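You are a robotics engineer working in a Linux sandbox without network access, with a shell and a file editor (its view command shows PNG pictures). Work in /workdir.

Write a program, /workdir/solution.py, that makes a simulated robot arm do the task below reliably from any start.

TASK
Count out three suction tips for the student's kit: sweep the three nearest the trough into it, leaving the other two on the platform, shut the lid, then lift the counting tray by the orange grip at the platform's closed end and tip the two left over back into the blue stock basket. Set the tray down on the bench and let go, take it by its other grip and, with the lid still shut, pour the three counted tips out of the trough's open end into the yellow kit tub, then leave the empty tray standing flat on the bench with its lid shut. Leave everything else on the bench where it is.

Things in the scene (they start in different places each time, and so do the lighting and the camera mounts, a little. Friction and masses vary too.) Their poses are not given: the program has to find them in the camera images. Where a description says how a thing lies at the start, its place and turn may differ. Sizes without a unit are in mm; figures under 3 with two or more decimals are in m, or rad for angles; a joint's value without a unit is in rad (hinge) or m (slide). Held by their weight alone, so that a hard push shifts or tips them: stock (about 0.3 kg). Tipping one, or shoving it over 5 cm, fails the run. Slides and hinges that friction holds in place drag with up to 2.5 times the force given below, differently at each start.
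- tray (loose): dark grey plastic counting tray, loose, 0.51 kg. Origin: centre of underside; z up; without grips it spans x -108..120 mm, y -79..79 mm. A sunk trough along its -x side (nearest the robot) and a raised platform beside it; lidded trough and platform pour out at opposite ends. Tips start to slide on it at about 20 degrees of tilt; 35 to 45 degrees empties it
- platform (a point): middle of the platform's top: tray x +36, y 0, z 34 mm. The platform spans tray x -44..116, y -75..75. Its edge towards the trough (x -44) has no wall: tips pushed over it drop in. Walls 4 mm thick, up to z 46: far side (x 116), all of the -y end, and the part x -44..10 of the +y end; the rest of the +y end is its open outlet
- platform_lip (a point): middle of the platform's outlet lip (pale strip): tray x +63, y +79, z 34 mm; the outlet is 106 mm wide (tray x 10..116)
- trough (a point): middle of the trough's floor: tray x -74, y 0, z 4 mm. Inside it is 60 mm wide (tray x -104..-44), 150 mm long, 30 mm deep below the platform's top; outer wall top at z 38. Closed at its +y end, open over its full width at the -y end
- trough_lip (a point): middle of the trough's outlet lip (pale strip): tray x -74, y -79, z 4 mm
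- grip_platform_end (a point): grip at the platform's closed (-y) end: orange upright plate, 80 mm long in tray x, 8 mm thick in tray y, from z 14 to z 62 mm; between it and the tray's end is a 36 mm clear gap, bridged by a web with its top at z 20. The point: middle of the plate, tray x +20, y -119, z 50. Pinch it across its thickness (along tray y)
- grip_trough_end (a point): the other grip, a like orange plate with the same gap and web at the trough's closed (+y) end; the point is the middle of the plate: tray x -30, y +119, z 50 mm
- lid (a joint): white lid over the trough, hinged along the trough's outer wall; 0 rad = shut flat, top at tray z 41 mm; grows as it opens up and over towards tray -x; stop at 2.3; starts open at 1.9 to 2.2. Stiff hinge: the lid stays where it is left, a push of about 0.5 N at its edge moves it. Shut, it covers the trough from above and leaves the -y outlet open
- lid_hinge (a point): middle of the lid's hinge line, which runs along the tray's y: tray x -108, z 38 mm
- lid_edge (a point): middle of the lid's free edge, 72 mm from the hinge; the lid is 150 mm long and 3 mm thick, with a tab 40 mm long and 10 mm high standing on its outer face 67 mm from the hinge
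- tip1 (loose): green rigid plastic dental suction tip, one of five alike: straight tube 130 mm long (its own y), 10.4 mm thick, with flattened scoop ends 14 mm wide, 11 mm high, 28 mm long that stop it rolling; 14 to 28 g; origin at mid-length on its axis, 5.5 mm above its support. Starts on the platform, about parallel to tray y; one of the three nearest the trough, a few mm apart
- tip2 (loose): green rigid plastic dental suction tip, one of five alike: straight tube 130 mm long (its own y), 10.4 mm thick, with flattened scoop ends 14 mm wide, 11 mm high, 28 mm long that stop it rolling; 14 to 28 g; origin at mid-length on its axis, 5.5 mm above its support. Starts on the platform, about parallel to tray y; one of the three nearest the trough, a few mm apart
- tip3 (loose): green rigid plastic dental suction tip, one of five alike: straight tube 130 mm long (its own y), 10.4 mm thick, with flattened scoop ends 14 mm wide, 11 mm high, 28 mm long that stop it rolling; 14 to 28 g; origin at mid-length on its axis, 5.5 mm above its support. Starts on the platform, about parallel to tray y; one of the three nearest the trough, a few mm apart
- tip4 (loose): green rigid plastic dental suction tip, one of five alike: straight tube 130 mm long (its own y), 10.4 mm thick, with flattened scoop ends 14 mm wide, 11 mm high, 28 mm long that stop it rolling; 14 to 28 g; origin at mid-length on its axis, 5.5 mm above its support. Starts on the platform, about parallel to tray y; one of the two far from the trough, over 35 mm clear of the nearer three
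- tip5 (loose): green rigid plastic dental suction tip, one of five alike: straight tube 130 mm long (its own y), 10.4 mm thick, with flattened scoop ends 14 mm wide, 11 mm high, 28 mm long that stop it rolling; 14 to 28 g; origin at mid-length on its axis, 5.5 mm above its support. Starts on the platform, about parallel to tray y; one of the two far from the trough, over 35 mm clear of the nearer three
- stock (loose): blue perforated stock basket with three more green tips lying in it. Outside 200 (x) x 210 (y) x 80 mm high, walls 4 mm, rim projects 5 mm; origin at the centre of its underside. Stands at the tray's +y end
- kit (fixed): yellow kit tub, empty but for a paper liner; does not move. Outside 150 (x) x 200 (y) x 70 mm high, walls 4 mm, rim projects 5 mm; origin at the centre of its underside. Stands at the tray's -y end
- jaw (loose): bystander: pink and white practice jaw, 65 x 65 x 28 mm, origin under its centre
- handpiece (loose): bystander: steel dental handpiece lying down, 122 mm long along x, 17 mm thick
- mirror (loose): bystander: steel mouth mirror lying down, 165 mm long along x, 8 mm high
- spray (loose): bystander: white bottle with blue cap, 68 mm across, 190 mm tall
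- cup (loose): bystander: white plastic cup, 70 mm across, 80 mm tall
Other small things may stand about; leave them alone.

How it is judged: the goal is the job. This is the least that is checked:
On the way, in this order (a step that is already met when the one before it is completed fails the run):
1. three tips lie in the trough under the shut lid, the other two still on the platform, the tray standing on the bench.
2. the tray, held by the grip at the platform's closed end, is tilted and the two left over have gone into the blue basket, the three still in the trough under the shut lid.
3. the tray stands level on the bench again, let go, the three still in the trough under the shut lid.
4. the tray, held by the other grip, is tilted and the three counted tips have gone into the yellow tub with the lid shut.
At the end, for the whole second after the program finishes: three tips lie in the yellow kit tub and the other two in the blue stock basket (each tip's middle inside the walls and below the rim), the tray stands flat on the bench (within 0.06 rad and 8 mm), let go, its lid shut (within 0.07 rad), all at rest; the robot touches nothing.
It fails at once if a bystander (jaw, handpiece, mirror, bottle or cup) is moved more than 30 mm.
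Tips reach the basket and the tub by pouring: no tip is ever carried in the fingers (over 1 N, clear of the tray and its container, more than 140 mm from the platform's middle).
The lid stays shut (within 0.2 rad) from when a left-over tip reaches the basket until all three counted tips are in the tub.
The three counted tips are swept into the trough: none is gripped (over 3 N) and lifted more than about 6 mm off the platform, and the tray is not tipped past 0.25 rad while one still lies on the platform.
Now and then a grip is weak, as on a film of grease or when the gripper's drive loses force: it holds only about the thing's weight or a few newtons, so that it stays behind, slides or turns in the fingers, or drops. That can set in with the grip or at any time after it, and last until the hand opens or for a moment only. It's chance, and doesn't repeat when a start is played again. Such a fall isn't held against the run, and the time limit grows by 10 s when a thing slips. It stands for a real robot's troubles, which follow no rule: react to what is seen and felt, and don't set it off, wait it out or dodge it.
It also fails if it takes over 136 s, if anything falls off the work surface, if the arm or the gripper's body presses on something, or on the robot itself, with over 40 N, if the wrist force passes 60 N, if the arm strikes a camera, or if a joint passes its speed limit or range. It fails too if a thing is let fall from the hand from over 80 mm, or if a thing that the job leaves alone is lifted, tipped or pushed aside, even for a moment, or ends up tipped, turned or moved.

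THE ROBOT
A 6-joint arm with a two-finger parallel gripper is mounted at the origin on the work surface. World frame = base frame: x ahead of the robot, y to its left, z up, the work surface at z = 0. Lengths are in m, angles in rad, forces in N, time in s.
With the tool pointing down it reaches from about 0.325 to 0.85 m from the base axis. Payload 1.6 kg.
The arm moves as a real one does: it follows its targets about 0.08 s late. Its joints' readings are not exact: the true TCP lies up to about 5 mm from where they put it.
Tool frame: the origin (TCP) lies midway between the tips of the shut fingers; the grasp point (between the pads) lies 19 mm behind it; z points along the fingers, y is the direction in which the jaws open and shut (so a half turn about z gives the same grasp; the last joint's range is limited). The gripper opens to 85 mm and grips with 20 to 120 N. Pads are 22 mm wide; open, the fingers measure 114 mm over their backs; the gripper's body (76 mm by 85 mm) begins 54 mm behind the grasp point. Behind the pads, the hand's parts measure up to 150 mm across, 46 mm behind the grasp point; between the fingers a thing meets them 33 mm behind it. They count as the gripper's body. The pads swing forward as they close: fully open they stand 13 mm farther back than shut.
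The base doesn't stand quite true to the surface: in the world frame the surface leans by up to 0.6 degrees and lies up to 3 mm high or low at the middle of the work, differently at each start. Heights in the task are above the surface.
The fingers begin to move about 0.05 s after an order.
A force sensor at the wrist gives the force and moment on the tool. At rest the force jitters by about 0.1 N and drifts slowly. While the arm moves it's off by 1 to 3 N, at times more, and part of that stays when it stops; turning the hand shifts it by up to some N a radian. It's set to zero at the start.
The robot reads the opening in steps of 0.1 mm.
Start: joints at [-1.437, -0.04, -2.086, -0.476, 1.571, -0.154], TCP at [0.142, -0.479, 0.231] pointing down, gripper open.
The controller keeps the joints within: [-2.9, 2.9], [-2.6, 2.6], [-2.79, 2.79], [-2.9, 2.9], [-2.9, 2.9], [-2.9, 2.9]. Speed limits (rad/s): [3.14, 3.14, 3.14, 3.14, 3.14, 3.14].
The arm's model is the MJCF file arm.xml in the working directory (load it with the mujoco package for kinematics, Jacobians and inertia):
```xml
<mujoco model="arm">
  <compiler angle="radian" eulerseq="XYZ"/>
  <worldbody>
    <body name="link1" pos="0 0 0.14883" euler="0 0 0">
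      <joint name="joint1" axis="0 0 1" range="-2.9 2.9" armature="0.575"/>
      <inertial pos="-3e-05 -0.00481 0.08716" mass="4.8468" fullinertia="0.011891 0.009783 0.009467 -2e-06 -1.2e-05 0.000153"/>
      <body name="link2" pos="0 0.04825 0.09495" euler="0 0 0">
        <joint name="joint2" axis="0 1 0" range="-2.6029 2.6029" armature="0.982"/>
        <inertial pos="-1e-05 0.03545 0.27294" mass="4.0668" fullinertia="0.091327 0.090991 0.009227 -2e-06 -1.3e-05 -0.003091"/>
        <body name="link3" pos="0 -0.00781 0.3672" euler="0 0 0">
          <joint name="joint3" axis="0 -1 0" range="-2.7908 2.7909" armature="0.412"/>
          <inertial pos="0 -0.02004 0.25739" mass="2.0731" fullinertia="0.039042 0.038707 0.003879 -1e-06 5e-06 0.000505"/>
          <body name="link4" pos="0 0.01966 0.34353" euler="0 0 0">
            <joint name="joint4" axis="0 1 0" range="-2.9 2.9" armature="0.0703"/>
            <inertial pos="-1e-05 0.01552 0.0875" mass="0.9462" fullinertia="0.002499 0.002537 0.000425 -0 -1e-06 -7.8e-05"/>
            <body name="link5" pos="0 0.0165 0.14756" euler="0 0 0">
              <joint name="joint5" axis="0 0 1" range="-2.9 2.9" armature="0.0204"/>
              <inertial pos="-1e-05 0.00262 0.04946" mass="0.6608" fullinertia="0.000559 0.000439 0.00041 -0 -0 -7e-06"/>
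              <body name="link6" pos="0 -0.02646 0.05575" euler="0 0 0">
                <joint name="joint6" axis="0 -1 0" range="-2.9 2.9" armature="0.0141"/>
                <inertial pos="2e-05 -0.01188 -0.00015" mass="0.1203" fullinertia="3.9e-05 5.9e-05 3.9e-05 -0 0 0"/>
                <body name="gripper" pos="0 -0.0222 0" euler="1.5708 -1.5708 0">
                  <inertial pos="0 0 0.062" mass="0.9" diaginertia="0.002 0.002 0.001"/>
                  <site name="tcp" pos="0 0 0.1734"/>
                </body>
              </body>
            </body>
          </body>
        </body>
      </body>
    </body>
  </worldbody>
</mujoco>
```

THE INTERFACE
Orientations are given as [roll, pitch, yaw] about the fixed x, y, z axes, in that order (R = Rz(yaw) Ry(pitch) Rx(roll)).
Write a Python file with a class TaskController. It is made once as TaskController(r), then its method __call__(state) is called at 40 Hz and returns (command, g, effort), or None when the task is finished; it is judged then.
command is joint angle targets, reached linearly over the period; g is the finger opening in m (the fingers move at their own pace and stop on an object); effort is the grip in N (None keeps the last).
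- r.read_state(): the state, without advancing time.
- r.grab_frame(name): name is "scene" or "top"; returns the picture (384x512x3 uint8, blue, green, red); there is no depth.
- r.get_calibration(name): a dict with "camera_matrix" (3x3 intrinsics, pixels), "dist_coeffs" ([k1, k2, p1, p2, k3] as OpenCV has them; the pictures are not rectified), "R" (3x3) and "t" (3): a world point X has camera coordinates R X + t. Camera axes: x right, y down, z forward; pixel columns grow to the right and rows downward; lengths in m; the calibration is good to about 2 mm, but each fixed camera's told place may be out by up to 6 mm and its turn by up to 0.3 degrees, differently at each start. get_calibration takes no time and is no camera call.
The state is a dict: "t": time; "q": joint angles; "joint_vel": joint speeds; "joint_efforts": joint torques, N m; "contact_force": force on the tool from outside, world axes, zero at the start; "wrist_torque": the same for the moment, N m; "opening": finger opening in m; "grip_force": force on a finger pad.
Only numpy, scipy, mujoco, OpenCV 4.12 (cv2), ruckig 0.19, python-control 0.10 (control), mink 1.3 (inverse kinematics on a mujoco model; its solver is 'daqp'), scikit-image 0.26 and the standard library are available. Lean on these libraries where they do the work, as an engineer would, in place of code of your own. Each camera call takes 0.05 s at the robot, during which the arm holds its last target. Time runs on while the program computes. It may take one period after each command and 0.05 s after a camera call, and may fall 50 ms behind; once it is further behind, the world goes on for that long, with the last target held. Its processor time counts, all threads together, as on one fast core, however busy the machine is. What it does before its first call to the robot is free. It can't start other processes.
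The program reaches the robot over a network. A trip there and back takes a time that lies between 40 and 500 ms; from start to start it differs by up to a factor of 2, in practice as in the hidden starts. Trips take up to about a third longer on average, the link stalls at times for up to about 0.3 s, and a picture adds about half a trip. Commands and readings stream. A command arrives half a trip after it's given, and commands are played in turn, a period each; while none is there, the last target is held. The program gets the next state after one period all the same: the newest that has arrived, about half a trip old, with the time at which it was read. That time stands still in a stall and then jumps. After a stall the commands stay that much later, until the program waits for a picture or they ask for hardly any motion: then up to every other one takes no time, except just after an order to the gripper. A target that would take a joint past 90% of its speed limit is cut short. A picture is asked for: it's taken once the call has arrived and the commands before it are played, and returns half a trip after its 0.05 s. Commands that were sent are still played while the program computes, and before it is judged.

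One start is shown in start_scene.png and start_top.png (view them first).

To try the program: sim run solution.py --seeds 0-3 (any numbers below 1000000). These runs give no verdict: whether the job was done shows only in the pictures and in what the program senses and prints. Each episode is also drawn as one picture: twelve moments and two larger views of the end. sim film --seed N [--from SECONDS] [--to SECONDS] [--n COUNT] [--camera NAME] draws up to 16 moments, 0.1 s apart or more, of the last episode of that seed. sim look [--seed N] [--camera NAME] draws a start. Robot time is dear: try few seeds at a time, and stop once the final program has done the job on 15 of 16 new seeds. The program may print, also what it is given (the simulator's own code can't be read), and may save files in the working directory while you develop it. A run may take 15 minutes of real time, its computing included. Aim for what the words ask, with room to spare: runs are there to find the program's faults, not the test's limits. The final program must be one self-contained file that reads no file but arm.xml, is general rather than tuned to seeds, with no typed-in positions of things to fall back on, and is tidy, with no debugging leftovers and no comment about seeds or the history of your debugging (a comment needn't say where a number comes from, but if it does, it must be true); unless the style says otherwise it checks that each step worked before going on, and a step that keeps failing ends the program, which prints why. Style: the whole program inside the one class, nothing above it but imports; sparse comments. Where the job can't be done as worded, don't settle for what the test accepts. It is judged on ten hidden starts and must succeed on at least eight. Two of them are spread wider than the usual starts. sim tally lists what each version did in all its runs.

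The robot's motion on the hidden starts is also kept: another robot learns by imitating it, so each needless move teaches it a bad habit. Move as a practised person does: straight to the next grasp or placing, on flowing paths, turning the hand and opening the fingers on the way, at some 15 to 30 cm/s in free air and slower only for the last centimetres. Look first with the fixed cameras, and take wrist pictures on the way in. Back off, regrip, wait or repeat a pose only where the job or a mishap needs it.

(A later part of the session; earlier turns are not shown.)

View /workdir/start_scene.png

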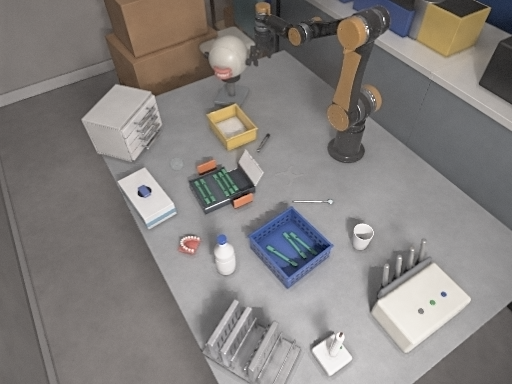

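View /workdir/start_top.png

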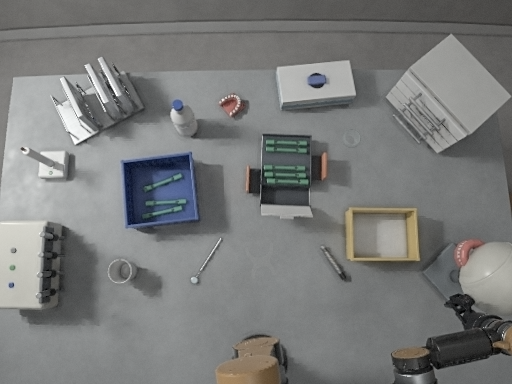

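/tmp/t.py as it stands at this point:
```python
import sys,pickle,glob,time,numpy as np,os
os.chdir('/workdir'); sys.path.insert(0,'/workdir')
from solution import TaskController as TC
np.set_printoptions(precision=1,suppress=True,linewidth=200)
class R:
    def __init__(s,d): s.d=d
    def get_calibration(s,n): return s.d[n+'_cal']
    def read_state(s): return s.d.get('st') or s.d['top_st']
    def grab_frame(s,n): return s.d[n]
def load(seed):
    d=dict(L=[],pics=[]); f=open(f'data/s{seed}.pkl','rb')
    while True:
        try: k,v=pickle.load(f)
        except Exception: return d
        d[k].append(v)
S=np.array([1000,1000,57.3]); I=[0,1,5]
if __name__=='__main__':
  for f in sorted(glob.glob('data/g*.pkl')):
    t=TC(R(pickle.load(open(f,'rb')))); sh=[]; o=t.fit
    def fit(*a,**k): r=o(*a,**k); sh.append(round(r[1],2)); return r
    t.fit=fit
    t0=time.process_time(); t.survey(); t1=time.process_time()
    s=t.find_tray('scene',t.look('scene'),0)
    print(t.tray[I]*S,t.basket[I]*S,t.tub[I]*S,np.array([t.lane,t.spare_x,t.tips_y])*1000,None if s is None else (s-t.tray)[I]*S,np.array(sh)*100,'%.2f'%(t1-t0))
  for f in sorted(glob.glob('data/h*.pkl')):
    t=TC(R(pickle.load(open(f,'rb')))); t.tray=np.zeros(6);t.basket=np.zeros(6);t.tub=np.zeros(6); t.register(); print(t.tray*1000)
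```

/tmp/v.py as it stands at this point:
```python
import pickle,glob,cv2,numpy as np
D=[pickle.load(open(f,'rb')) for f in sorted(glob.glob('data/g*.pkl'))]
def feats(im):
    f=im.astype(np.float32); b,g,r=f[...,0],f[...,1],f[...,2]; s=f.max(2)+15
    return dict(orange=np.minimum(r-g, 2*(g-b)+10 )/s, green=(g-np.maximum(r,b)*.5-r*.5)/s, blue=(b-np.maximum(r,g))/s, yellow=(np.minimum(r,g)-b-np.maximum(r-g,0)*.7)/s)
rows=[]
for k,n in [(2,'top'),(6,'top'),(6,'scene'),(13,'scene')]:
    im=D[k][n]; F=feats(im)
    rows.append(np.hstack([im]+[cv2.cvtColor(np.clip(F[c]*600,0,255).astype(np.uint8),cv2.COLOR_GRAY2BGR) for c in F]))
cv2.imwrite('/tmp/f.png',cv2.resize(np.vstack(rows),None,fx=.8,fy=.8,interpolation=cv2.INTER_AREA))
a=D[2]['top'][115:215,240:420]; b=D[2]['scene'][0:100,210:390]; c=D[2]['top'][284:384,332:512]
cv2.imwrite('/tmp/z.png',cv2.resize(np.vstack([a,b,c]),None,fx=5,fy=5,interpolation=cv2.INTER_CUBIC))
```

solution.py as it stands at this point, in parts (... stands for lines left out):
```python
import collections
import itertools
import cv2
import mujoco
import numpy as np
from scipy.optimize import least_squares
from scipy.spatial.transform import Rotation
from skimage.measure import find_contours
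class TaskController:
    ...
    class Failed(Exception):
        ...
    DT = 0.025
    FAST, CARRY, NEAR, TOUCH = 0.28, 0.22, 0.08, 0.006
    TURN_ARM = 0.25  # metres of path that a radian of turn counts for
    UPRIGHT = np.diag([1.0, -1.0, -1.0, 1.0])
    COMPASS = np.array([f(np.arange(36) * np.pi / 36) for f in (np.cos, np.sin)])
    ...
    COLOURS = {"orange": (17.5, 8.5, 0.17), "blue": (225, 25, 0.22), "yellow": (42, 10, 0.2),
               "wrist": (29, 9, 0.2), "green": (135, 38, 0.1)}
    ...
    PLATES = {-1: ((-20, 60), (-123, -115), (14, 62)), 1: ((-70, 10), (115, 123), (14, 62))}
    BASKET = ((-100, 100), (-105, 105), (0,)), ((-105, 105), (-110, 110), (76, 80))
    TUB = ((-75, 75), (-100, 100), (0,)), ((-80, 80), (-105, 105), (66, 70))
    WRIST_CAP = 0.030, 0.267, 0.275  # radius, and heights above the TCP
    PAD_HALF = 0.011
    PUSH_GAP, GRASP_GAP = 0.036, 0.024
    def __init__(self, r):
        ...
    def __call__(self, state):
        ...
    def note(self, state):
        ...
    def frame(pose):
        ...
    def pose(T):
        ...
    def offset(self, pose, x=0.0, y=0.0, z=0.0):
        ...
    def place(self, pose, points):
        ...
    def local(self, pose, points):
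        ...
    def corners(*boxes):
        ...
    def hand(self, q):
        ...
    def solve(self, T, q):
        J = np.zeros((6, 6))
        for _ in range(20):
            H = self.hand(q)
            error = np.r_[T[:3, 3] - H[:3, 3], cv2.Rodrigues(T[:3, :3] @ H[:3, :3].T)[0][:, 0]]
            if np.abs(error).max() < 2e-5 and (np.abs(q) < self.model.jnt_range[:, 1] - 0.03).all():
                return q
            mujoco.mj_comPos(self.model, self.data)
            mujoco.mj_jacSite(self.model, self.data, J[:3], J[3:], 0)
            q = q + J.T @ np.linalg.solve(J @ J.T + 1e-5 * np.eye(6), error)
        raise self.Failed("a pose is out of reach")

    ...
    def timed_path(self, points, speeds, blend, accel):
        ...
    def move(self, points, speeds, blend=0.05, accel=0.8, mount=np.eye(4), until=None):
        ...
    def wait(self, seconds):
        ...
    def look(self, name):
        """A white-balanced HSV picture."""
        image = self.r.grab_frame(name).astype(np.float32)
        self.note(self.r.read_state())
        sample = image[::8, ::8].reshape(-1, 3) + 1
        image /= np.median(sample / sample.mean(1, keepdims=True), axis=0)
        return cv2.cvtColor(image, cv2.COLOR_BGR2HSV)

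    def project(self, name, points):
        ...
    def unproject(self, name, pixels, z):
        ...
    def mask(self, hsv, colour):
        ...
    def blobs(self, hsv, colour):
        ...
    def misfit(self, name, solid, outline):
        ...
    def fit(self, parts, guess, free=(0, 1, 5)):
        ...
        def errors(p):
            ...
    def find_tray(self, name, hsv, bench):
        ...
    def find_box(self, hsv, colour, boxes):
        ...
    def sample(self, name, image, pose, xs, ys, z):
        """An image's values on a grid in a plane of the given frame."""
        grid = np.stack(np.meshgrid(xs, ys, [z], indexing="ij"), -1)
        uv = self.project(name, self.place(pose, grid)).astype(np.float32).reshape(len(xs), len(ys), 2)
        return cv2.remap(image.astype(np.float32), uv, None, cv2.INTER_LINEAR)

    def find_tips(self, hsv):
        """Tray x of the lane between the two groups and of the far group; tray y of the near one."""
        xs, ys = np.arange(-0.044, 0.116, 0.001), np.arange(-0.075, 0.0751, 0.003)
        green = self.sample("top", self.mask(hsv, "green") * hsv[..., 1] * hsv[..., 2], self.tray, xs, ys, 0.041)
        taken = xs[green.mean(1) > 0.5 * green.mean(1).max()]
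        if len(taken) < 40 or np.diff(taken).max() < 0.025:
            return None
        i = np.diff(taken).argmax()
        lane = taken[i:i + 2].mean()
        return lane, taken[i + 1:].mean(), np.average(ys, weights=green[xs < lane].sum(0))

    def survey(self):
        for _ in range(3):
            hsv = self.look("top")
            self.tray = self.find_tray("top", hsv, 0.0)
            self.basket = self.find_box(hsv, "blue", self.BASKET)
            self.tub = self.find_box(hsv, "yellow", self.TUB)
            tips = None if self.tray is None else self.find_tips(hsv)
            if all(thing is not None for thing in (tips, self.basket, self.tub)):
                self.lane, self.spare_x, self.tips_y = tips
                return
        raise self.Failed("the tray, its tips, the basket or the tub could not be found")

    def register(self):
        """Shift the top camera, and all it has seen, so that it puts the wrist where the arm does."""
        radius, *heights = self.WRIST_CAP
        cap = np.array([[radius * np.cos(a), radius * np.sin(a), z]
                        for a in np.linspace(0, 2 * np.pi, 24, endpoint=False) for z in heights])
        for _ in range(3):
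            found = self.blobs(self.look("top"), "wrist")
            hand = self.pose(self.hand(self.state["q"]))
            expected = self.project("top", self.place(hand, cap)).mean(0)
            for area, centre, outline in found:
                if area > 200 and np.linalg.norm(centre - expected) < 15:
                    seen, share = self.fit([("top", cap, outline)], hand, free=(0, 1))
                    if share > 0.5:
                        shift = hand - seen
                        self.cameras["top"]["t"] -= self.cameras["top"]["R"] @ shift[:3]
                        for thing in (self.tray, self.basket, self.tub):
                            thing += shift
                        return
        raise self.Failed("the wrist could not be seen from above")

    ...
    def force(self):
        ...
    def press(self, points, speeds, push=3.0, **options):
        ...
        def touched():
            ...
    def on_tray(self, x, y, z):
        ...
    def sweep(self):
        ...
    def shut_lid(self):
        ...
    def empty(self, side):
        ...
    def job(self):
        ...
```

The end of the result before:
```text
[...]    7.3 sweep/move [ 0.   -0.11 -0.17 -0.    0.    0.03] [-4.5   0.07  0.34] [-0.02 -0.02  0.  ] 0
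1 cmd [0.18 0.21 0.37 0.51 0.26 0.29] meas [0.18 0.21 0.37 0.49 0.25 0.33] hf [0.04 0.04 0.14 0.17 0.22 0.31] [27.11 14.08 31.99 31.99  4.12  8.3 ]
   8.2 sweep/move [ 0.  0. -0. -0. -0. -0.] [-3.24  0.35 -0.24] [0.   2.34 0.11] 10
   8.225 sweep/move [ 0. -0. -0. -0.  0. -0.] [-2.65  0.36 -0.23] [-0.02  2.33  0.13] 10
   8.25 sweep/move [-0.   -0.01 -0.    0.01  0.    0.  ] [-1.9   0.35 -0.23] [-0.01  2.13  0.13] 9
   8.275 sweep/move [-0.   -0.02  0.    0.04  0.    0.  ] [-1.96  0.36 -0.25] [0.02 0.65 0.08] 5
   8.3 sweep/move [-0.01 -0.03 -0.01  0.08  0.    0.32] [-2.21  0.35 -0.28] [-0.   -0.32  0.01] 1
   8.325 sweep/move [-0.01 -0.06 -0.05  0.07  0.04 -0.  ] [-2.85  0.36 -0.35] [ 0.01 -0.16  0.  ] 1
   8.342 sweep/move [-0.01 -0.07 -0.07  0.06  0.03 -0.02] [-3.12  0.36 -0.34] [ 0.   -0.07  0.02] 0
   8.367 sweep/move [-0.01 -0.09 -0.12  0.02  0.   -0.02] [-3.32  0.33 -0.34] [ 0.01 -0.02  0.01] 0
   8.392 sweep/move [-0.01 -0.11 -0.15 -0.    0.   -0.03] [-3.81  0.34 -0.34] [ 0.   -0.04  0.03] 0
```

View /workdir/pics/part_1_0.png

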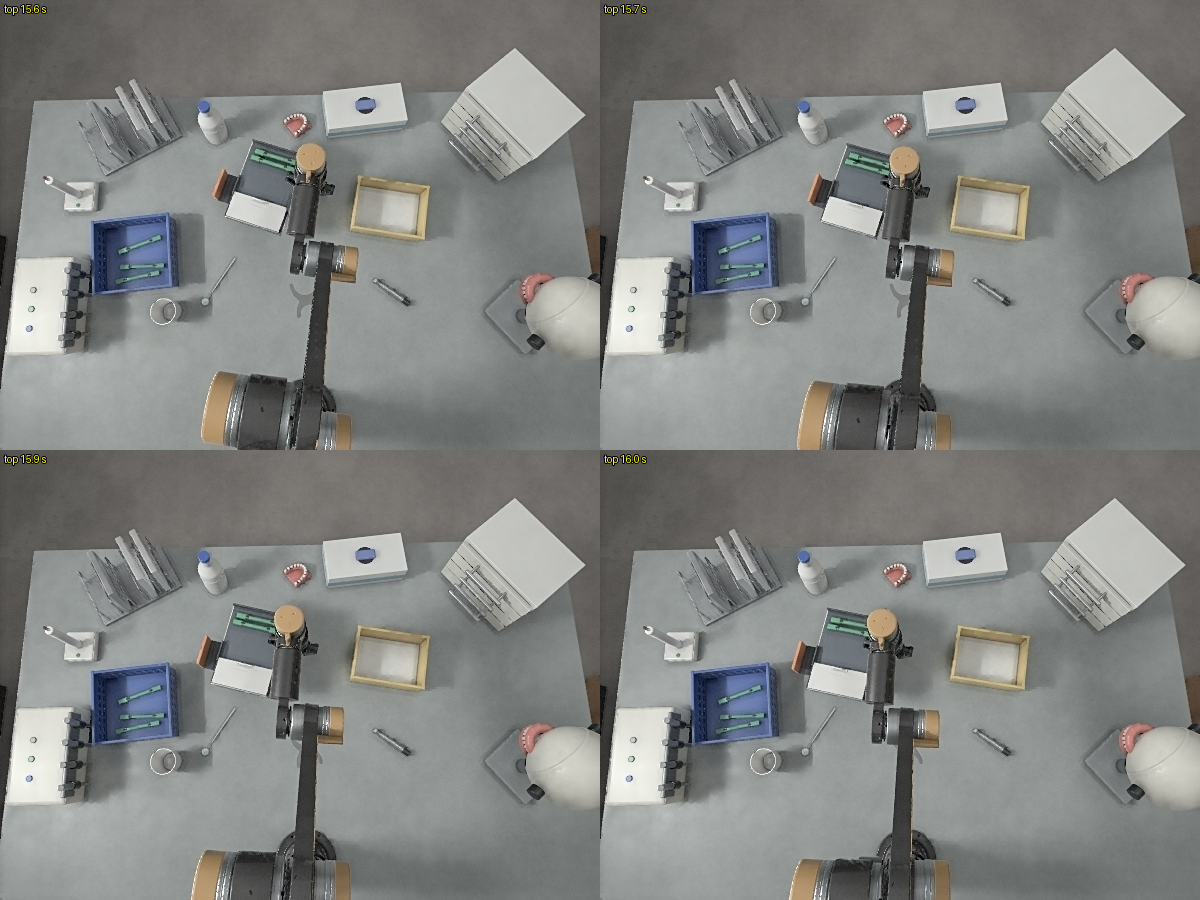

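```bash
cd /workdir; cat > solution.py <<'E'
import collections
import itertools

import cv2
import mujoco
import numpy as np
from scipy.optimize import least_squares
from scipy.spatial.transform import Rotation
from skimage.measure import find_contours


class TaskController:
    """Counts three tips into the kit tub and returns two to the stock basket.

    Poses are [x, y, z, roll, pitch, yaw]; the hand's pose is level when it points down.
    A grip's `side` is the sign of its tray y: -1 at the platform's closed end, +1 at the trough's.
    """

    class Failed(Exception):
        pass

    DT = 0.025
    FAST, CARRY, NEAR, CREEP = 0.28, 0.23, 0.08, 0.008
    TURN_ARM = 0.25  # metres of path that a radian of turn counts for
    UPRIGHT = np.diag([1.0, -1.0, -1.0, 1.0])
    COMPASS = np.array([f(np.arange(36) * np.pi / 36) for f in (np.cos, np.sin)])
    # hue and its half width in degrees, least saturation
    COLOURS = {"orange": (17.5, 8.5, 0.17), "blue": (225, 25, 0.22), "yellow": (42, 10, 0.2),
               "wrist": (29, 9, 0.2), "green": (135, 38, 0.1)}
    # boxes as (xs, ys, zs) in mm
    PLATES = {-1: ((-20, 60), (-123, -115), (14, 62)), 1: ((-70, 10), (115, 123), (14, 62))}
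    BODY = (-108, 120), (-79, 79), (0, 46)
    BASKET = ((-100, 100), (-105, 105), (0,)), ((-105, 105), (-110, 110), (76, 80))
    TUB = ((-75, 75), (-100, 100), (0,)), ((-80, 80), (-105, 105), (66, 70))
    WRIST_CAP = 0.030, 0.267, 0.275  # radius, and heights above the TCP
    TIP_AREA = 0.00155
    PAD_HALF, FINGER_BACK, KNUCKLE_BACK = 0.011, 0.0145, 0.0325
    PUSH_GAP, GRASP_GAP, GRIP_FORCE = 0.036, 0.024, 60.0
    GRIP_X = {-1: 0.008, 1: -0.018}  # off the plate's middle, towards the tray's balance line
    GRIP_Y, GRIP_Z, LIFT = 0.119, 0.034, 0.105

    def __init__(self, r):
        cv2.setNumThreads(1)
        self.r = r
        self.model = mujoco.MjModel.from_xml_path("arm.xml")
        self.data = mujoco.MjData(self.model)
        self.plates = {side: self.corners(box) for side, box in self.PLATES.items()}
        self.cameras = {name: {k: np.array(v, float) for k, v in r.get_calibration(name).items()}
                        for name in ("top", "scene")}
        self.state = r.read_state()
        self.recent = collections.deque([self.state] * 9, maxlen=9)
        self.q = np.array(self.state["q"])
        self.gap = self.state["opening"]
        self.steps = self.job()

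    def __call__(self, state):
        self.note(state)
        try:
            next(self.steps)
        except StopIteration:
            return None
        except self.Failed as reason:
            print("Stopped:", reason)
            return None
        return self.q.copy(), self.gap, self.GRIP_FORCE

    def note(self, state):
        if state["t"] > self.state["t"]:
            self.recent.append(state)
        self.state = state

    def felt(self, key, count=3):
        return np.median([s[key] for s in list(self.recent)[-count:]], axis=0)

    # Geometry

    @staticmethod
    def frame(pose):
        T = np.eye(4)
        T[:3, :3] = Rotation.from_euler("xyz", pose[3:]).as_matrix()
        T[:3, 3] = pose[:3]
        return T

    @staticmethod
    def pose(T):
        return np.r_[T[:3, 3], Rotation.from_matrix(T[:3, :3]).as_euler("xyz")]

    @staticmethod
    def corners(*boxes):
        return np.array([c for box in boxes for c in itertools.product(*box)]) / 1000

    @staticmethod
    def at_height(pose, z):
        return np.r_[pose[:2], z, pose[3:]]

    def place(self, pose, points):
        T = self.frame(pose)
        return points @ T[:3, :3].T + T[:3, 3]

    def offset(self, pose, x, y, z):
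        return np.r_[self.place(pose, np.array([x, y, z])), pose[3:]]

    def on_tray(self, x, y, z):
        return self.offset(self.tray, x, y, z)

    def distance(self, pose, box, points):
        """Distance in plan from a box to each point."""
        T = self.frame(pose)
        local = ((points - T[:3, 3]) @ T[:3, :3])[..., :2]
        low, high = np.array(box[:2]).T / 1000
        return np.linalg.norm(local - np.clip(local, low, high), axis=-1)

    def hand(self, q):
        self.data.qpos[:] = q
        mujoco.mj_kinematics(self.model, self.data)
        T = np.eye(4)
        T[:3, :3] = self.data.site_xmat[0].reshape(3, 3)
        T[:3, 3] = self.data.site_xpos[0]
        return T @ self.UPRIGHT

    def here(self, mount=np.eye(4)):
        """Commanded pose of the frame in which the hand sits at `mount`."""
        return self.pose(self.hand(self.q) @ np.linalg.inv(mount))

    def solve(self, T):
        q, J = self.q, np.zeros((6, 6))
        for _ in range(20):
            H = self.hand(q)
            error = np.r_[T[:3, 3] - H[:3, 3], cv2.Rodrigues(T[:3, :3] @ H[:3, :3].T)[0][:, 0]]
            if np.abs(error).max() < 2e-5 and (np.abs(q) < self.model.jnt_range[:, 1] - 0.03).all():
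                return q
            mujoco.mj_comPos(self.model, self.data)
            mujoco.mj_jacSite(self.model, self.data, J[:3], J[3:], 0)
            q = q + J.T @ np.linalg.solve(J @ J.T + 1e-5 * np.eye(6), error)
        raise self.Failed("a pose is out of reach")

    # Motion

    def rounded(self, points, speeds, blend):
        """Dense points along a polyline with rounded corners, and the speed allowed at each."""
        legs = np.diff(points, axis=0)
        lengths = np.linalg.norm(legs, axis=1) + 1e-9
        speeds = np.broadcast_to(speeds, len(legs))
        cut = np.r_[0, np.minimum(blend, np.minimum(lengths[:-1], lengths[1:]) / 2), 0]
        path, allowed = [], []
        for i, way in enumerate(legs / lengths[:, None]):
            a, b = points[i] + way * cut[i], points[i + 1] - way * cut[i + 1]
            count = int(np.linalg.norm(b - a) / 0.002) + 4
            path.append(np.linspace(a, b, count))
            allowed.append(np.full(count, speeds[i]))
            if i + 1 < len(legs):
                c = points[i + 1] + legs[i + 1] * cut[i + 1] / lengths[i + 1]
                u = np.linspace(0, 1, 25)[1:-1, None]
                path.append((1 - u) ** 2 * b + 2 * u * (1 - u) * points[i + 1] + u ** 2 * c)
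                allowed.append(speeds[i] + (speeds[i + 1] - speeds[i]) * u[:, 0])
        path = np.vstack(path)
        keep = np.r_[True, np.linalg.norm(np.diff(path, axis=0), axis=1) > 1e-6]
        return path[keep], np.concatenate(allowed)[keep]

    def timed(self, points, speeds, blend, accel):
        """One pose per period, from rest to rest."""
        scale = np.r_[1, 1, 1, [self.TURN_ARM] * 3]
        path, v = self.rounded(np.array(points) * scale, speeds, blend)
        if len(path) < 3:
            return points[-1:]
        step = np.diff(path, axis=0)
        ds = np.linalg.norm(step, axis=1)
        bend = np.linalg.norm(np.diff(step / ds[:, None], axis=0), axis=1) * 2 / (ds[1:] + ds[:-1])
        v = np.minimum(v, np.r_[0, np.sqrt(accel / (bend + 1e-6)), 0])
        gain = 2 * accel * np.r_[0, np.cumsum(ds)]
        squared = np.minimum.accumulate(v ** 2 - gain) + gain
        squared = np.minimum.accumulate((squared + gain)[::-1])[::-1] - gain
        v = np.sqrt(np.maximum(squared, 0))
        t = np.r_[0, np.cumsum(2 * ds / (v[1:] + v[:-1]))]
        ticks = np.arange(-3, t[-1] / self.DT + 5) * self.DT
        return np.array([np.convolve(np.interp(ticks, t, c), np.ones(5) / 5, "valid") for c in path.T]).T / scale

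    def move(self, points, speeds, blend=0.05, accel=0.8, mount=np.eye(4), until=None):
        """Follow the points at a speed for each leg; True if `until` cut the move short."""
        for pose in self.timed([self.here(mount), *points], speeds, blend, accel):
            if until and until():
                yield from self.brake()
                return True
            q = self.solve(self.frame(pose) @ mount)
            self.rate, self.q = q - self.q, q
            yield
        return False

    def brake(self):
        count = int(np.abs(self.rate).max() / 0.004)
        for share in np.linspace(1, 0, count + 2)[1:-1]:
            self.q = self.q + share * self.rate
            yield

    def wait(self, seconds, until=None):
        for _ in range(round(seconds / self.DT)):
            if until and until():
                return True
            yield
        return False

    def feel_down(self, depth, touched, speed=CREEP, lead=0.004):
        """Lower the hand until `touched`, never further than `lead` ahead of what has been felt."""
        pose = self.here()
        top = pose[2]
        for _ in range(round((3 * depth / speed + 1) / self.DT)):
            if touched():
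                return True
            reached = min(self.hand(self.state["q"])[2, 3], top)
            if reached < top - depth:
                break
            pose[2] = min(pose[2], max(pose[2] - speed * self.DT, reached - lead))
            self.q = self.solve(self.frame(pose))
            yield
        return False

    # Vision

    def look(self, name):
        """A white-balanced HSV picture."""
        image = self.r.grab_frame(name).astype(np.float32)
        self.state = self.r.read_state()
        self.recent.extend([self.state] * self.recent.maxlen)
        sample = image[::8, ::8].reshape(-1, 3) + 1
        image /= np.median(sample / sample.mean(1, keepdims=True), axis=0)
        return cv2.cvtColor(image, cv2.COLOR_BGR2HSV)

    def project(self, name, points):
        c = self.cameras[name]
        return cv2.projectPoints(np.reshape(points, (-1, 3)), cv2.Rodrigues(c["R"])[0], c["t"],
                                 c["camera_matrix"], c["dist_coeffs"])[0][:, 0]

    def unproject(self, name, pixel, z):
        c = self.cameras[name]
        ray = cv2.undistortPoints(np.reshape(pixel, (1, 1, 2)), c["camera_matrix"], c["dist_coeffs"])
        ray, eye = np.r_[ray[0, 0], 1] @ c["R"], -c["R"].T @ c["t"]
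        return eye + np.multiply.outer((z - eye[2]) / ray[2], ray)

    def mask(self, hsv, colour):
        hue, width, least = self.COLOURS[colour]
        return (np.abs(hsv[..., 0] - hue) < width) & (hsv[..., 1] * hsv[..., 2] > least * (hsv[..., 2] + 15))

    def blobs(self, hsv, colour, least, most):
        """Centre and sub-pixel outline of each patch of a colour within a range of areas."""
        hue, width, _ = self.COLOURS[colour]
        count, labels, stats, centres = cv2.connectedComponentsWithStats(self.mask(hsv, colour).astype(np.uint8))
        found = []
        for i in range(1, count):
            x, y, w, h, area = stats[i]
            if not least < area < most:
                continue
            x0, y0 = max(x - 4, 0), max(y - 4, 0)
            window = np.s_[y0:y + h + 4, x0:x + w + 4]
            own, patch = labels[window] == i, hsv[window]
            near = cv2.dilate(own.astype(np.uint8), np.ones((5, 5))) > 0
            chroma = patch[..., 1] * patch[..., 2] * (near & (np.abs(patch[..., 0] - hue) < width + 8))
            level = 0.5 * np.percentile(chroma[own], 70 if area < 800 else 30)
            outline = max(find_contours(np.pad(chroma, 1), level), key=len)
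            found.append((centres[i], outline[:, ::-1] + [x0 - 1, y0 - 1]))
        return found

    def sample(self, name, image, pose, xs, ys, z):
        """An image's values on a grid in a plane of the given frame."""
        grid = np.stack(np.meshgrid(xs, ys, [z], indexing="ij"), -1)
        uv = self.project(name, self.place(pose, grid)).astype(np.float32).reshape(len(xs), len(ys), 2)
        return cv2.remap(image.astype(np.float32), uv, None, cv2.INTER_LINEAR)

    def count_tips(self, name, hsv, pose, x_range, y_range, z):
        """The green area within a rectangle, in tips."""
        xs, ys = np.arange(*x_range, 0.002), np.arange(*y_range, 0.002)
        return self.sample(name, self.mask(hsv, "green"), pose, xs, ys, z).sum() * 0.002 ** 2 / self.TIP_AREA

    def misfit(self, name, solid, outline):
        """Pixel distances of an outline from a convex solid's silhouette, and between their middles."""
        uv = self.project(name, solid)
        hull = uv[cv2.convexHull(uv.astype(np.float32), returnPoints=False)[:, 0]]
        edges = np.roll(hull, -1, axis=0) - hull
        normals = edges[:, ::-1] * [1, -1] / np.linalg.norm(edges, axis=1, keepdims=True)
        a, b = outline @ self.COMPASS, hull @ self.COMPASS
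        return ((outline @ normals.T - (hull * normals).sum(1)).max(1),
                (a.max(0) + a.min(0) - b.max(0) - b.min(0)) / 2)

    def fit(self, parts, guess, free=(0, 1, 5)):
        """The pose that matches (camera, solid, outline) parts, and the share of them it explains."""
        free, pose = list(free), np.array(guess, float)

        def errors(p):
            pose[free] = p[:-1]
            edge, middle = zip(*(self.misfit(name, self.place(pose, solid), outline)
                                 for name, solid, outline in parts))
            blur = np.clip(p[-1], -1, 1.5)
            return np.concatenate([np.concatenate(edge) - blur, *middle])

        p = np.r_[pose[free], 0.3]
        scale = np.r_[np.array([0.003] * 3 + [0.03] * 3)[free], 1]
        for softness in (2.0, 0.5):
            p = least_squares(errors, p, loss="cauchy", f_scale=softness, x_scale=scale, ftol=1e-3, max_nfev=10).x
        share = np.mean(np.abs(errors(p)) < 1.0)
        return pose, share

    def grips_in(self, hsv):
        return self.blobs(hsv, "orange", 25, 600)

    def match_grips(self, views, pose, reach):
        """Fit parts for the orange patches within `reach` pixels of the grips, and about their size."""
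        parts = []
        for (name, patches), plate in itertools.product(views.items(), self.plates.values()):
            uv = self.project(name, self.place(pose, plate))
            for centre, outline in patches:
                lack = np.ptp(uv @ self.COMPASS, axis=0) - np.ptp(outline @ self.COMPASS, axis=0)
                if np.linalg.norm(centre - uv.mean(0)) < reach and np.abs(lack).max() < 4 + reach / 5:
                    parts.append((name, plate, outline))
                    break
        return parts

    def tray_guesses(self, spots):
        """Tray poses that put its grips on two of the given points."""
        ends = np.array([self.plates[side].mean(0) for side in (-1, 1)])
        span = ends[1] - ends[0]
        for a, b in itertools.permutations(spots, 2):
            d = b - a
            roll = np.arcsin(np.clip(d[2] / span[1], -1, 1))
            yaw = np.arctan2(d[1], d[0]) - np.arctan2(span[1] * np.cos(roll), span[0])
            if abs(np.linalg.norm(d) - np.linalg.norm(span)) < 0.02 and abs(yaw) < 1.3:
                turn = np.array([0, 0, 0, roll, 0, yaw])
                yield np.r_[(a + b) / 2 - self.place(turn, ends.mean(0)), turn[3:]]

    def find_tray(self, hsv):
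        views = {"top": self.grips_in(hsv)}
        fits = [(None, 0.6)]
        for guess in self.tray_guesses([self.unproject("top", centre, 0.038) for centre, _ in views["top"]]):
            parts = self.match_grips(views, guess, 10)
            if len(parts) == 2:
                fits.append(self.fit(parts, guess))
        return max(fits, key=lambda f: f[1])[0]

    def find_fallen_tray(self):
        """The tray's full pose from both cameras, or None."""
        views = {name: self.grips_in(self.look(name)) for name in self.cameras}
        heights = self.home[2] + np.arange(0.0, 0.25, 0.003)
        spots = []
        for centre, _ in views["top"]:
            ray = self.unproject("top", centre, heights)
            spots.append(self.unproject("top", centre, self.home[2] + 0.038))
            for other, _ in views["scene"]:
                miss = np.linalg.norm(self.project("scene", ray) - other, axis=1)
                if miss.min() < 5:
                    spots.append(ray[miss.argmin()])
        spots += [self.unproject("scene", centre, self.home[2] + 0.038) for centre, _ in views["scene"]]
        best, best_score, tried = None, 0, set()
        for guess in self.tray_guesses(spots):
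            for pitch in (0, -0.4, 0.4):
                parts = self.match_grips(views, guess + [0, 0, 0, 0, pitch, 0], 10)
                key = tuple(id(part) for parts_ in parts for part in parts_[1:])
                if len(parts) >= 3 and key not in tried:
                    tried.add(key)
                    pose, share = self.fit(parts, guess + [0, 0, 0, 0, pitch, 0], range(6))
                    if share > 0.75 and share * len(parts) > best_score:
                        best, best_score = pose, share * len(parts)
        return best

    def find_box(self, hsv, colour, boxes):
        for centre, outline in self.blobs(hsv, colour, 700, 9000):
            x, y, _ = self.unproject("top", centre, 0.04)
            if 0.25 < np.hypot(x, y) < 0.95:
                pose, share = self.fit([("top", self.corners(*boxes), outline[::3])], [x, y, 0, 0, 0, 0])
                if share > 0.5:
                    return pose
        return None

    def find_tips(self, hsv):
        """Tray x of the lane between the two groups and of the far group; tray y of the near one."""
        xs, ys = np.arange(-0.044, 0.116, 0.001), np.arange(-0.075, 0.0751, 0.003)
        green = self.sample("top", self.mask(hsv, "green") * hsv[..., 1] * hsv[..., 2], self.tray, xs, ys, 0.041)
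        taken = xs[green.mean(1) > 0.5 * green.mean(1).max()]
        if len(taken) < 40 or np.diff(taken).max() < 0.025:
            return None
        i = np.diff(taken).argmax()
        lane = taken[i:i + 2].mean()
        return lane, taken[i + 1:].mean(), np.average(ys, weights=green[xs < lane].sum(0))

    def survey(self):
        for _ in range(3):
            hsv = self.look("top")
            self.tray = self.find_tray(hsv)
            self.basket = self.find_box(hsv, "blue", self.BASKET)
            self.tub = self.find_box(hsv, "yellow", self.TUB)
            tips = None if self.tray is None else self.find_tips(hsv)
            if all(thing is not None for thing in (tips, self.basket, self.tub)):
                break
        else:
            raise self.Failed("the tray, its tips, the basket or the tub could not be found")
        self.lane, self.spare_x, self.tips_y = tips
        caps = [centre for centre, _ in self.blobs(hsv, "blue", 40, 250)]
        self.bottles = [self.unproject("top", centre, 0.185) for centre in caps
                        if self.distance(self.basket, self.BASKET[1], self.unproject("top", centre, 0.08)) > 0.01]
        parts = self.match_grips({"scene": self.grips_in(self.look("scene"))}, self.tray, 10)
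        if parts:
            seen, _ = self.fit(parts, self.tray, (0, 1))
            self.shift_camera("scene", (self.tray - seen)[:3])

    def shift_camera(self, name, shift):
        self.cameras[name]["t"] -= self.cameras[name]["R"] @ shift

    def shift_world(self, shift):
        """Move the cameras, and all they have seen, relative to the arm."""
        for name in self.cameras:
            self.shift_camera(name, shift)
        for thing in (self.tray, self.basket, self.tub, *self.bottles):
            thing[:3] += shift

    def register(self):
        """Make the top camera put the wrist's orange cap where the joints do."""
        radius, *heights = self.WRIST_CAP
        cap = np.array([[radius * np.cos(a), radius * np.sin(a), z]
                        for a in np.linspace(0, 2 * np.pi, 24, endpoint=False) for z in heights])
        for _ in range(3):
            patches = self.blobs(self.look("top"), "wrist", 200, 1200)
            hand = self.pose(self.hand(self.state["q"]))
            expected = self.project("top", self.place(hand, cap)).mean(0)
            for centre, outline in patches:
                if np.linalg.norm(centre - expected) < 15:
                    seen, share = self.fit([("top", cap, outline)], hand, (0, 1))
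                    if share > 0.4:
                        return self.shift_world((hand - seen)[:3])
        raise self.Failed("the wrist could not be seen from above")

    def tray_moved(self, name, hsv):
        """Whether the grips are off their place; None if neither can be seen."""
        parts = self.match_grips({name: self.grips_in(hsv)}, self.tray, 8)
        if not parts:
            return None
        shifts = [np.linalg.norm((self.fit([part], self.tray, (0, 1))[0] - self.tray)[:2]) for part in parts]
        print("moved", name, np.array(shifts) * 1000)
        return max(shifts) > 0.006

    def lid_covers(self, name, hsv):
        ys = np.arange(-0.065, 0.066, 0.005)
        white = hsv[..., 2] * (1 - hsv[..., 1])
        lid = self.sample(name, white, self.tray, np.arange(-0.07, -0.043, 0.003), ys, 0.041)
        platform = self.sample(name, white, self.tray, np.arange(-0.01, 0.05, 0.005), ys, 0.034)
        print("lid", np.percentile(lid, 75) / np.median(platform))
        return np.percentile(lid, 75) > 1.3 * np.median(platform)

    # The job

    def enter_lane(self):
        self.gap = self.PUSH_GAP
        above = self.on_tray(self.lane, self.tips_y, 0.062)
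        back = (self.here() - above)[:2]
        over_lid = above + np.r_[0.05 * back / np.linalg.norm(back), 0.11, 0, 0, 0]
        yield from self.move([over_lid, above], self.FAST, blend=0.06)
        yield from self.wait(0.1)
        self.register()
        rest = self.felt("contact_force")[2]
        yield from self.move([self.on_tray(self.lane, self.tips_y, 0.038)], self.NEAR)
        if not (yield from self.feel_down(0.016, lambda: self.felt("contact_force")[2] > rest + 3.5)):
            raise self.Failed("the fingers did not find the platform")
        self.shift_world(np.array([0, 0, self.hand(self.felt("q"))[2, 3] - 0.0335]))

    def sweep(self):
        start, end = (self.on_tray(x, self.tips_y, 0.0363) for x in (self.lane, -0.05 + self.PAD_HALF))
        path, speeds = [start, end], [0.05, 0.1]
        for _ in range(3):
            yield from self.move(path, speeds, blend=0.003)
            hsv = self.look("scene")
            left, spare = (self.count_tips("scene", hsv, self.tray, xs, (-0.075, 0.075), 0.036)
                           for xs in ((-0.036, self.lane), (self.lane, 0.116)))
            print("sweep", left, spare)
            if spare < 0.5:
                raise self.Failed("the two spare tips are no longer on the platform")
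            if left < 0.2:
                return
            path = [self.at_height(p, p[2] + 0.02) for p in (end, start)] + [start, end]
            speeds = [0.1, 0.2, self.NEAR, 0.1]
        raise self.Failed("a counted tip stays on the platform")

    def shut_lid(self):
        """Hook the fingers behind the lid and follow it round its hinge onto the stop."""
        radius, thickness = 0.053, 0.003
        arc = [(-0.108 + radius * np.cos(a) - thickness * np.sin(a) - self.PAD_HALF,
                0.038 + radius * np.sin(a) + thickness * np.cos(a)) for a in np.radians([90, 65, 40, 15])]
        way = [(-0.05, 0.128), (-0.185, 0.128), (-0.185, 0.068), (-0.15, 0.088), *arc, (-0.066, 0.045), (-0.066, 0.0402)]
        speeds = [0.22, 0.22, 0.2, 0.14, 0.15, 0.15, 0.14, 0.1, 0.05, 0.02]
        self.gap = self.PUSH_GAP
        for _ in range(3):
            yield from self.move([self.on_tray(x, 0, z) for x, z in way], speeds, blend=0.03)
            yield from self.wait(0.1)
            hsv = self.look("scene")
            print("lidF", self.state["contact_force"])
            if self.lid_covers("scene", hsv):
                if (yield from self.feel_down(0.004, lambda: self.felt("contact_force")[2] > 2.5)):
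                    if self.hand(self.state["q"])[2, 3] - self.tray[2] < 0.0435:
                        return hsv
        raise self.Failed("the lid does not shut")

    def room(self, tray, side, x):
        """Free distance from the middle of a grip plate to the rim beside it, over a finger's width."""
        box, rim = (self.tub, self.TUB[1]) if side < 0 else (self.basket, self.BASKET[1])
        points = np.array([[x + dx, side * self.GRIP_Y, 0] for dx in (-0.015, 0, 0.015)])
        return self.distance(box, rim, self.place(tray, points)).min()

    def choose_home(self):
        """The tray's own spot, eased away from the basket if the hand needs the room."""
        lack = self.GRASP_GAP / 2 + self.KNUCKLE_BACK + 0.008 - self.room(self.tray, 1, self.GRIP_X[1])
        spare = self.room(self.tray, -1, self.GRIP_X[-1]) - self.GRASP_GAP / 2 - self.FINGER_BACK - 0.005
        self.home = self.on_tray(0, -np.clip(min(lack, spare), 0, 0.025), 0)

    def holding(self):
        return 0.004 < self.felt("opening") < 0.0095 and self.felt("grip_force") > 0.5 * self.GRIP_FORCE

    def hand_empty(self):
        return self.felt("opening") < 0.003

    def grasp(self, side):
        back = self.FINGER_BACK if side < 0 else self.KNUCKLE_BACK
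        options = self.GRIP_X[side] - side * np.array([0, -0.01, 0.01, 0.02, 0.03])
        fitting = [min(2 * (self.room(self.tray, side, x) - back - 0.003), self.GRASP_GAP) for x in options]
        self.grip = np.array([options[np.argmax(fitting)], side * self.GRIP_Y, self.GRIP_Z])
        self.gap = self.free_gap = max(max(fitting), 0.017)
        above, near, at = (self.on_tray(*self.grip[:2], z) for z in (0.095, 0.062, self.GRIP_Z))
        here = self.here()
        path, speeds = [above, near, at], [self.FAST, 0.18, 0.1]
        if here[2] < above[2] - 0.01:
            path, speeds = [self.at_height(here, above[2]), *path], [0.22, *speeds]
        if (yield from self.move(path, speeds, blend=[0.03] * (len(path) - 2) + [0.015],
                                 until=lambda: self.felt("contact_force")[2] > 20)):
            return False
        self.gap = 0.0
        return (yield from self.wait(1.5, self.holding))

    def way_past_bottle(self, start, end, point):
        """Waypoints, if any are needed, that keep the tray clear of the bottle between two poses of `point`."""
        def clearance(via):
            way = [start, *via, end]
            poses = [self.offset(p, *-point) for a, b in zip(way, way[1:]) for p in np.linspace(a, b, 10)]
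            return min(self.distance(p, box, np.array([[*b[:2], p[2]] for b in self.bottles])).min()
                       for p in poses for box in (self.BODY, *self.PLATES.values()))

        if not self.bottles or clearance([]) > 0.06:
            return []
        detours = [[(start + end) / 2 - [back, 0, 0, 0, 0, 0]] for back in (0.025, 0.05, 0.08)]
        return max([[], *detours], key=lambda via: min(clearance(via), 0.06))

    def spout(self, side):
        """The point of the outlet where the tips leave, and the hand's mount relative to it."""
        point = np.array([self.spare_x, 0.079, 0.034] if side < 0 else [-0.074, -0.079, 0.004])
        return point, self.frame(np.r_[self.grip - point, 0, 0, 0])

    def lifted(self, point):
        """The held tray's `point`, level and high enough to pass over the rims."""
        pose = self.on_tray(*point)
        lowest = self.place(self.tray, self.corners(self.BODY))[:, 2].min() - self.home[2]
        rise = 0.0 if self.level() else max(lowest, 0.0) + 0.04
        return np.r_[pose[:2], self.home[2] + point[2] + self.LIFT + min(rise, 0.06), 0, 0, pose[5]]

    def level(self):
        return np.hypot(*self.tray[3:5]) < 0.05 and abs(self.tray[2] - self.home[2]) < 0.007

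    def pour(self, side):
        point, mount = self.spout(side)
        raised = self.lifted(point)
        over = self.offset(self.basket if side < 0 else self.tub, 0, side * 0.045, self.LIFT + point[2] + 0.002)
        ready, tipped, steeper = (over + [0, 0, 0, side * np.radians(a), 0, 0] for a in (8, 44, 52))
        via = self.way_past_bottle(raised, ready, point)
        path, speeds = [raised, *via, ready, tipped], [0.18, *[self.CARRY] * (len(via) + 1), 0.14]
        for _ in range(3):
            if (yield from self.move(path, speeds, accel=0.6, mount=mount, until=lambda: not self.holding())):
                return False
            yield from self.wait(0.15)
            hsv = self.look("scene")
            if not self.holding():
                return False
            tray = self.offset(self.here(mount), *-point)
            left = self.count_tips("scene", hsv, tray, (-0.03, 0.11), (-0.07, 0.065), 0.036)
            print("pour", left, self.state["contact_force"], self.state["wrist_torque"], self.state["opening"])
            if side > 0 or left < 0.2:
                return True
            path, speeds = [steeper, tipped + [0, 0, 0, -side * 0.1, 0, 0], steeper], 0.2
        yield from self.set_down(side, careful=False)
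        raise self.Failed("a spare tip does not leave the platform")

    def set_down(self, side, careful):
        """Bring the tray home and lower it until the bench takes its weight; False if it was lost."""
        point, mount = self.spout(side)
        here, home = self.here(mount), self.offset(self.home, *point)
        if not careful and np.allclose(here, self.on_tray(*point), atol=0.002):
            here = self.lifted(point)
            path = [here]
        else:
            path = []
        raised = self.at_height(home, max(here[2], home[2] + 0.045))
        path += self.way_past_bottle(here, raised, point) or [(here + raised) / 2]
        path[-1][3:5] = 0
        stop = 0.03 if careful else 0.002
        path += [raised, self.at_height(home, home[2] + stop + 0.01), self.at_height(home, home[2] + stop)]
        lost = self.hand_empty if careful else lambda: not self.holding()
        if (yield from self.move(path, [*[self.CARRY] * (len(path) - 2), 0.16, 0.035], accel=0.6, mount=mount,
                                 until=lost)):
            return False
        return (yield from self.feel_down(stop + 0.015, lambda: self.felt("contact_force", 5)[2] > -1.5))

    def let_go(self):
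        self.gap = self.free_gap
        yield from self.wait(0.2)

    def recover(self, side):
        """After a slip: put down what is still held, open the hand, and find the tray again."""
        yield from self.wait(0.5, self.hand_empty)
        if not self.hand_empty() and self.felt("contact_force", 9)[2] < -2.0:
            yield from self.set_down(side, careful=True)
        yield from self.let_go()
        yield from self.relocate()

    def relocate(self):
        here = self.here()
        clear = np.r_[here[:2], max(here[2] + 0.03, 0.2), 0, 0, here[5]]
        path = [self.offset(here, 0, 0, 0.04), clear]
        bearing = np.arctan2(here[1], here[0])
        for turn in (-0.6, 0.7, 0.0) if bearing > -0.15 else (0.7, 1.0, 0.0):
            path.append(np.array([0.42 * np.cos(bearing + turn), 0.42 * np.sin(bearing + turn), 0.22, 0, 0, here[5]]))
            yield from self.move(path, self.FAST)
            tray = self.find_fallen_tray()
            print("relocate", tray)
            if tray is not None:
                self.tray = tray
                if self.level():
                    self.tray[2:5] = self.home[2], 0, 0
                return
            path = []
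        raise self.Failed("the tray cannot be found again")

    def empty(self, side):
        """Take the tray by one grip, pour from the outlet opposite, and stand it down again."""
        poured = False
        for _ in range(5):
            held = yield from self.grasp(side)
            if held and not poured:
                held = poured = yield from self.pour(side)
            if held and (yield from self.set_down(side, careful=False)):
                self.tray = self.home.copy()
                yield from self.let_go()
                hsv = self.look("top")
                print("tub", self.count_tips("top", hsv, self.tub, (-0.075, 0.075), (-0.12, 0.1), 0.01))
                moved = self.tray_moved("top", hsv)
                if moved is None:
                    moved = self.tray_moved("scene", self.look("scene"))
                if moved is False:
                    return
                yield from self.relocate()
            else:
                print("slip", self.state["t"])
                yield from self.recover(side)
            if poured and self.level():
                return
        raise self.Failed("the tray keeps slipping from the fingers")

    def job(self):
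        self.survey()
        yield from self.enter_lane()
        self.choose_home()
        yield from self.sweep()
        hsv = yield from self.shut_lid()
        if self.tray_moved("scene", hsv):
            yield from self.relocate()
        yield from self.empty(-1)
        yield from self.empty(1)
        here = self.here()
        yield from self.move([self.at_height(here, max(here[2], self.home[2] + 0.11))], 0.2)
E
cat > /tmp/w2.py <<'E'
from t import *
for f in sorted(glob.glob('data/g*.pkl')):
    t=TC(R(pickle.load(open(f,'rb')))); t0=time.process_time(); c0=t.cameras['scene']['t'].copy(); t.survey(); t1=time.process_time(); t.choose_home()
    ft=t.find_fallen_tray(); t2=time.process_time()
    t.grip=np.array([.008,-.119,.034]); p,m=t.spout(-1); via=t.way_past_bottle(t.lifted(p),t.offset(t.basket,0,-.045,.14),p);t3=time.process_time()
    print(t.tray[I]*S,(t.cameras['scene']['t']-c0)*1000,'home',(t.home-t.tray)[:2]*1000,None if ft is None else (ft-t.tray)*[1000,1000,1000,57,57,57],np.array(t.bottles)[:,:2].ravel()*1000,len(via),'%.2f %.2f %.3f'%(t1-t0,t2-t1,t3-t2))
E
python /tmp/w2.py
```

```text
[607.2  38.9  19.3] [-8.1 -2.   1.5] home [0. 0.] [-4.4 -2.6  0.7 -2.   7.3 -0. ] [ 803.7 -170.   767.4  218.7] 0 0.22 0.17 0.003
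[624.7  75.7 -21.3] [ 13.9 -11.9   9.4] home [0. 0.] [ 0.2 -0.1  0.6 -0.3 -0.2  0.1] [ 816.1 -180.5  824.5  258. ] 0 0.21 0.33 0.005
[ 592.2 -118.7  -18.6] [14.3  3.4 -3. ] home [0. 0.] [-0.3  0.3 -0.   0.2  0.5  0.2] [ 819.3 -176.8  784.4  227.6] 0 1.20 0.12 0.002
[558.9  75.7 -18.5] [ 1.7 -3.7  3.1] home [0. 0.] [-1.7  0.2  0.6 -1.2  2.6  0.1] [ 799.3  217.4  804.7 -181.6] 0 0.69 0.15 0.003
[564.6  64.6   3.3] [ 1.5  2.1 -1.7] home [0. 0.] [ 1.2  0.4  0.5  0.4 -1.8  0.3] [ 813.3 -183.4  777.5  227.2] 0 1.60 0.16 0.003
[589.  -26.9 -10.1] [-1.6 -3.1  2.4] home [0. 0.] [-2.3  0.3  0.2 -0.6  3.6  0.5] [ 808.  -180.4  785.6  240.4] 0 1.82 0.20 0.003
[609.5  16.7  -5.6] [-5.6 -3.7  2.8] home [ -1.7 -17.2] [-2.9  0.4 -2.5 -0.5  5.6  0.6] [ 815.3 -181.1  775.5  210.7] 0 1.92 0.31 0.003
[627.4 -32.3 -12.1] [ 7.8 -3.1  2.3] home [0. 0.] [-1.4  0.2  0.3 -0.5  2.  -0. ] [ 808.5  173.8  807.9 -181.9] 0 1.98 0.14 0.003
[ 579.8 -132.5   11.6] [11.2  0.2 -0.1] home [0. 0.] [ 2.1  1.3  0.5  1.4 -3.5  0.1] [ 819.1 -176.9  783.2  188.6] 0 2.02 0.19 0.002
[562.9 -42.4  12.3] [-2.1 -0.9  0.8] home [0. 0.] [ 3.7  1.7  0.8  1.3 -6.1  0.1] [ 812.7 -181.4  759.1  217.4] 0 1.99 0.16 0.002
[611.1 -80.7 -16. ] [ 2.5  2.5 -1.9] home [0. 0.] [-2.2  0.5  0.1 -0.6  3.6  0.3] [ 814.2 -181.3  780.7  215.4] 0 1.97 0.18 0.002
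[602.  -72.4 -20.6] [-3.4 -0.5  0.4] home [0. 0.] [-0.9  0.2  0.7 -0.9  1.3  0. ] [ 777.7  242.9  804.2 -178.8] 0 1.72 0.18 0.002
[560.6  50.  -14.4] [-1.6 -4.4  3.6] home [0. 0.] [-0.5  0.3  0.7 -0.4  1.   0.4] [ 813.5 -176.6  733.4  257.3] 0 1.57 0.26 0.003
[584.8 163.  -10.4] [ 5.1 -9.1  7.3] home [-0.3 -1.5] [-1.5  0.2  0.4 -0.3  2.2  0. ] [ 821.3 -177.7  766.8  275.7] 0 1.47 0.18 0.003
[613.9 -23.6  15.6] [ 0.   1.1 -0.8] home [0. 0.] [ 2.8  1.6  0.8  1.1 -4.8  0.1] [ 813.5 -173.2  737.1  242.2] 0 0.22 0.14 0.002
[569.1 -12.7 -19.9] [5.2 0.1 0. ] home [0. 0.] [-1.7  0.8 -0.3  0.2  2.8  0.1] [ 810.6 -176.9  769.7  211.6] 0 0.17 0.18 0.003
```

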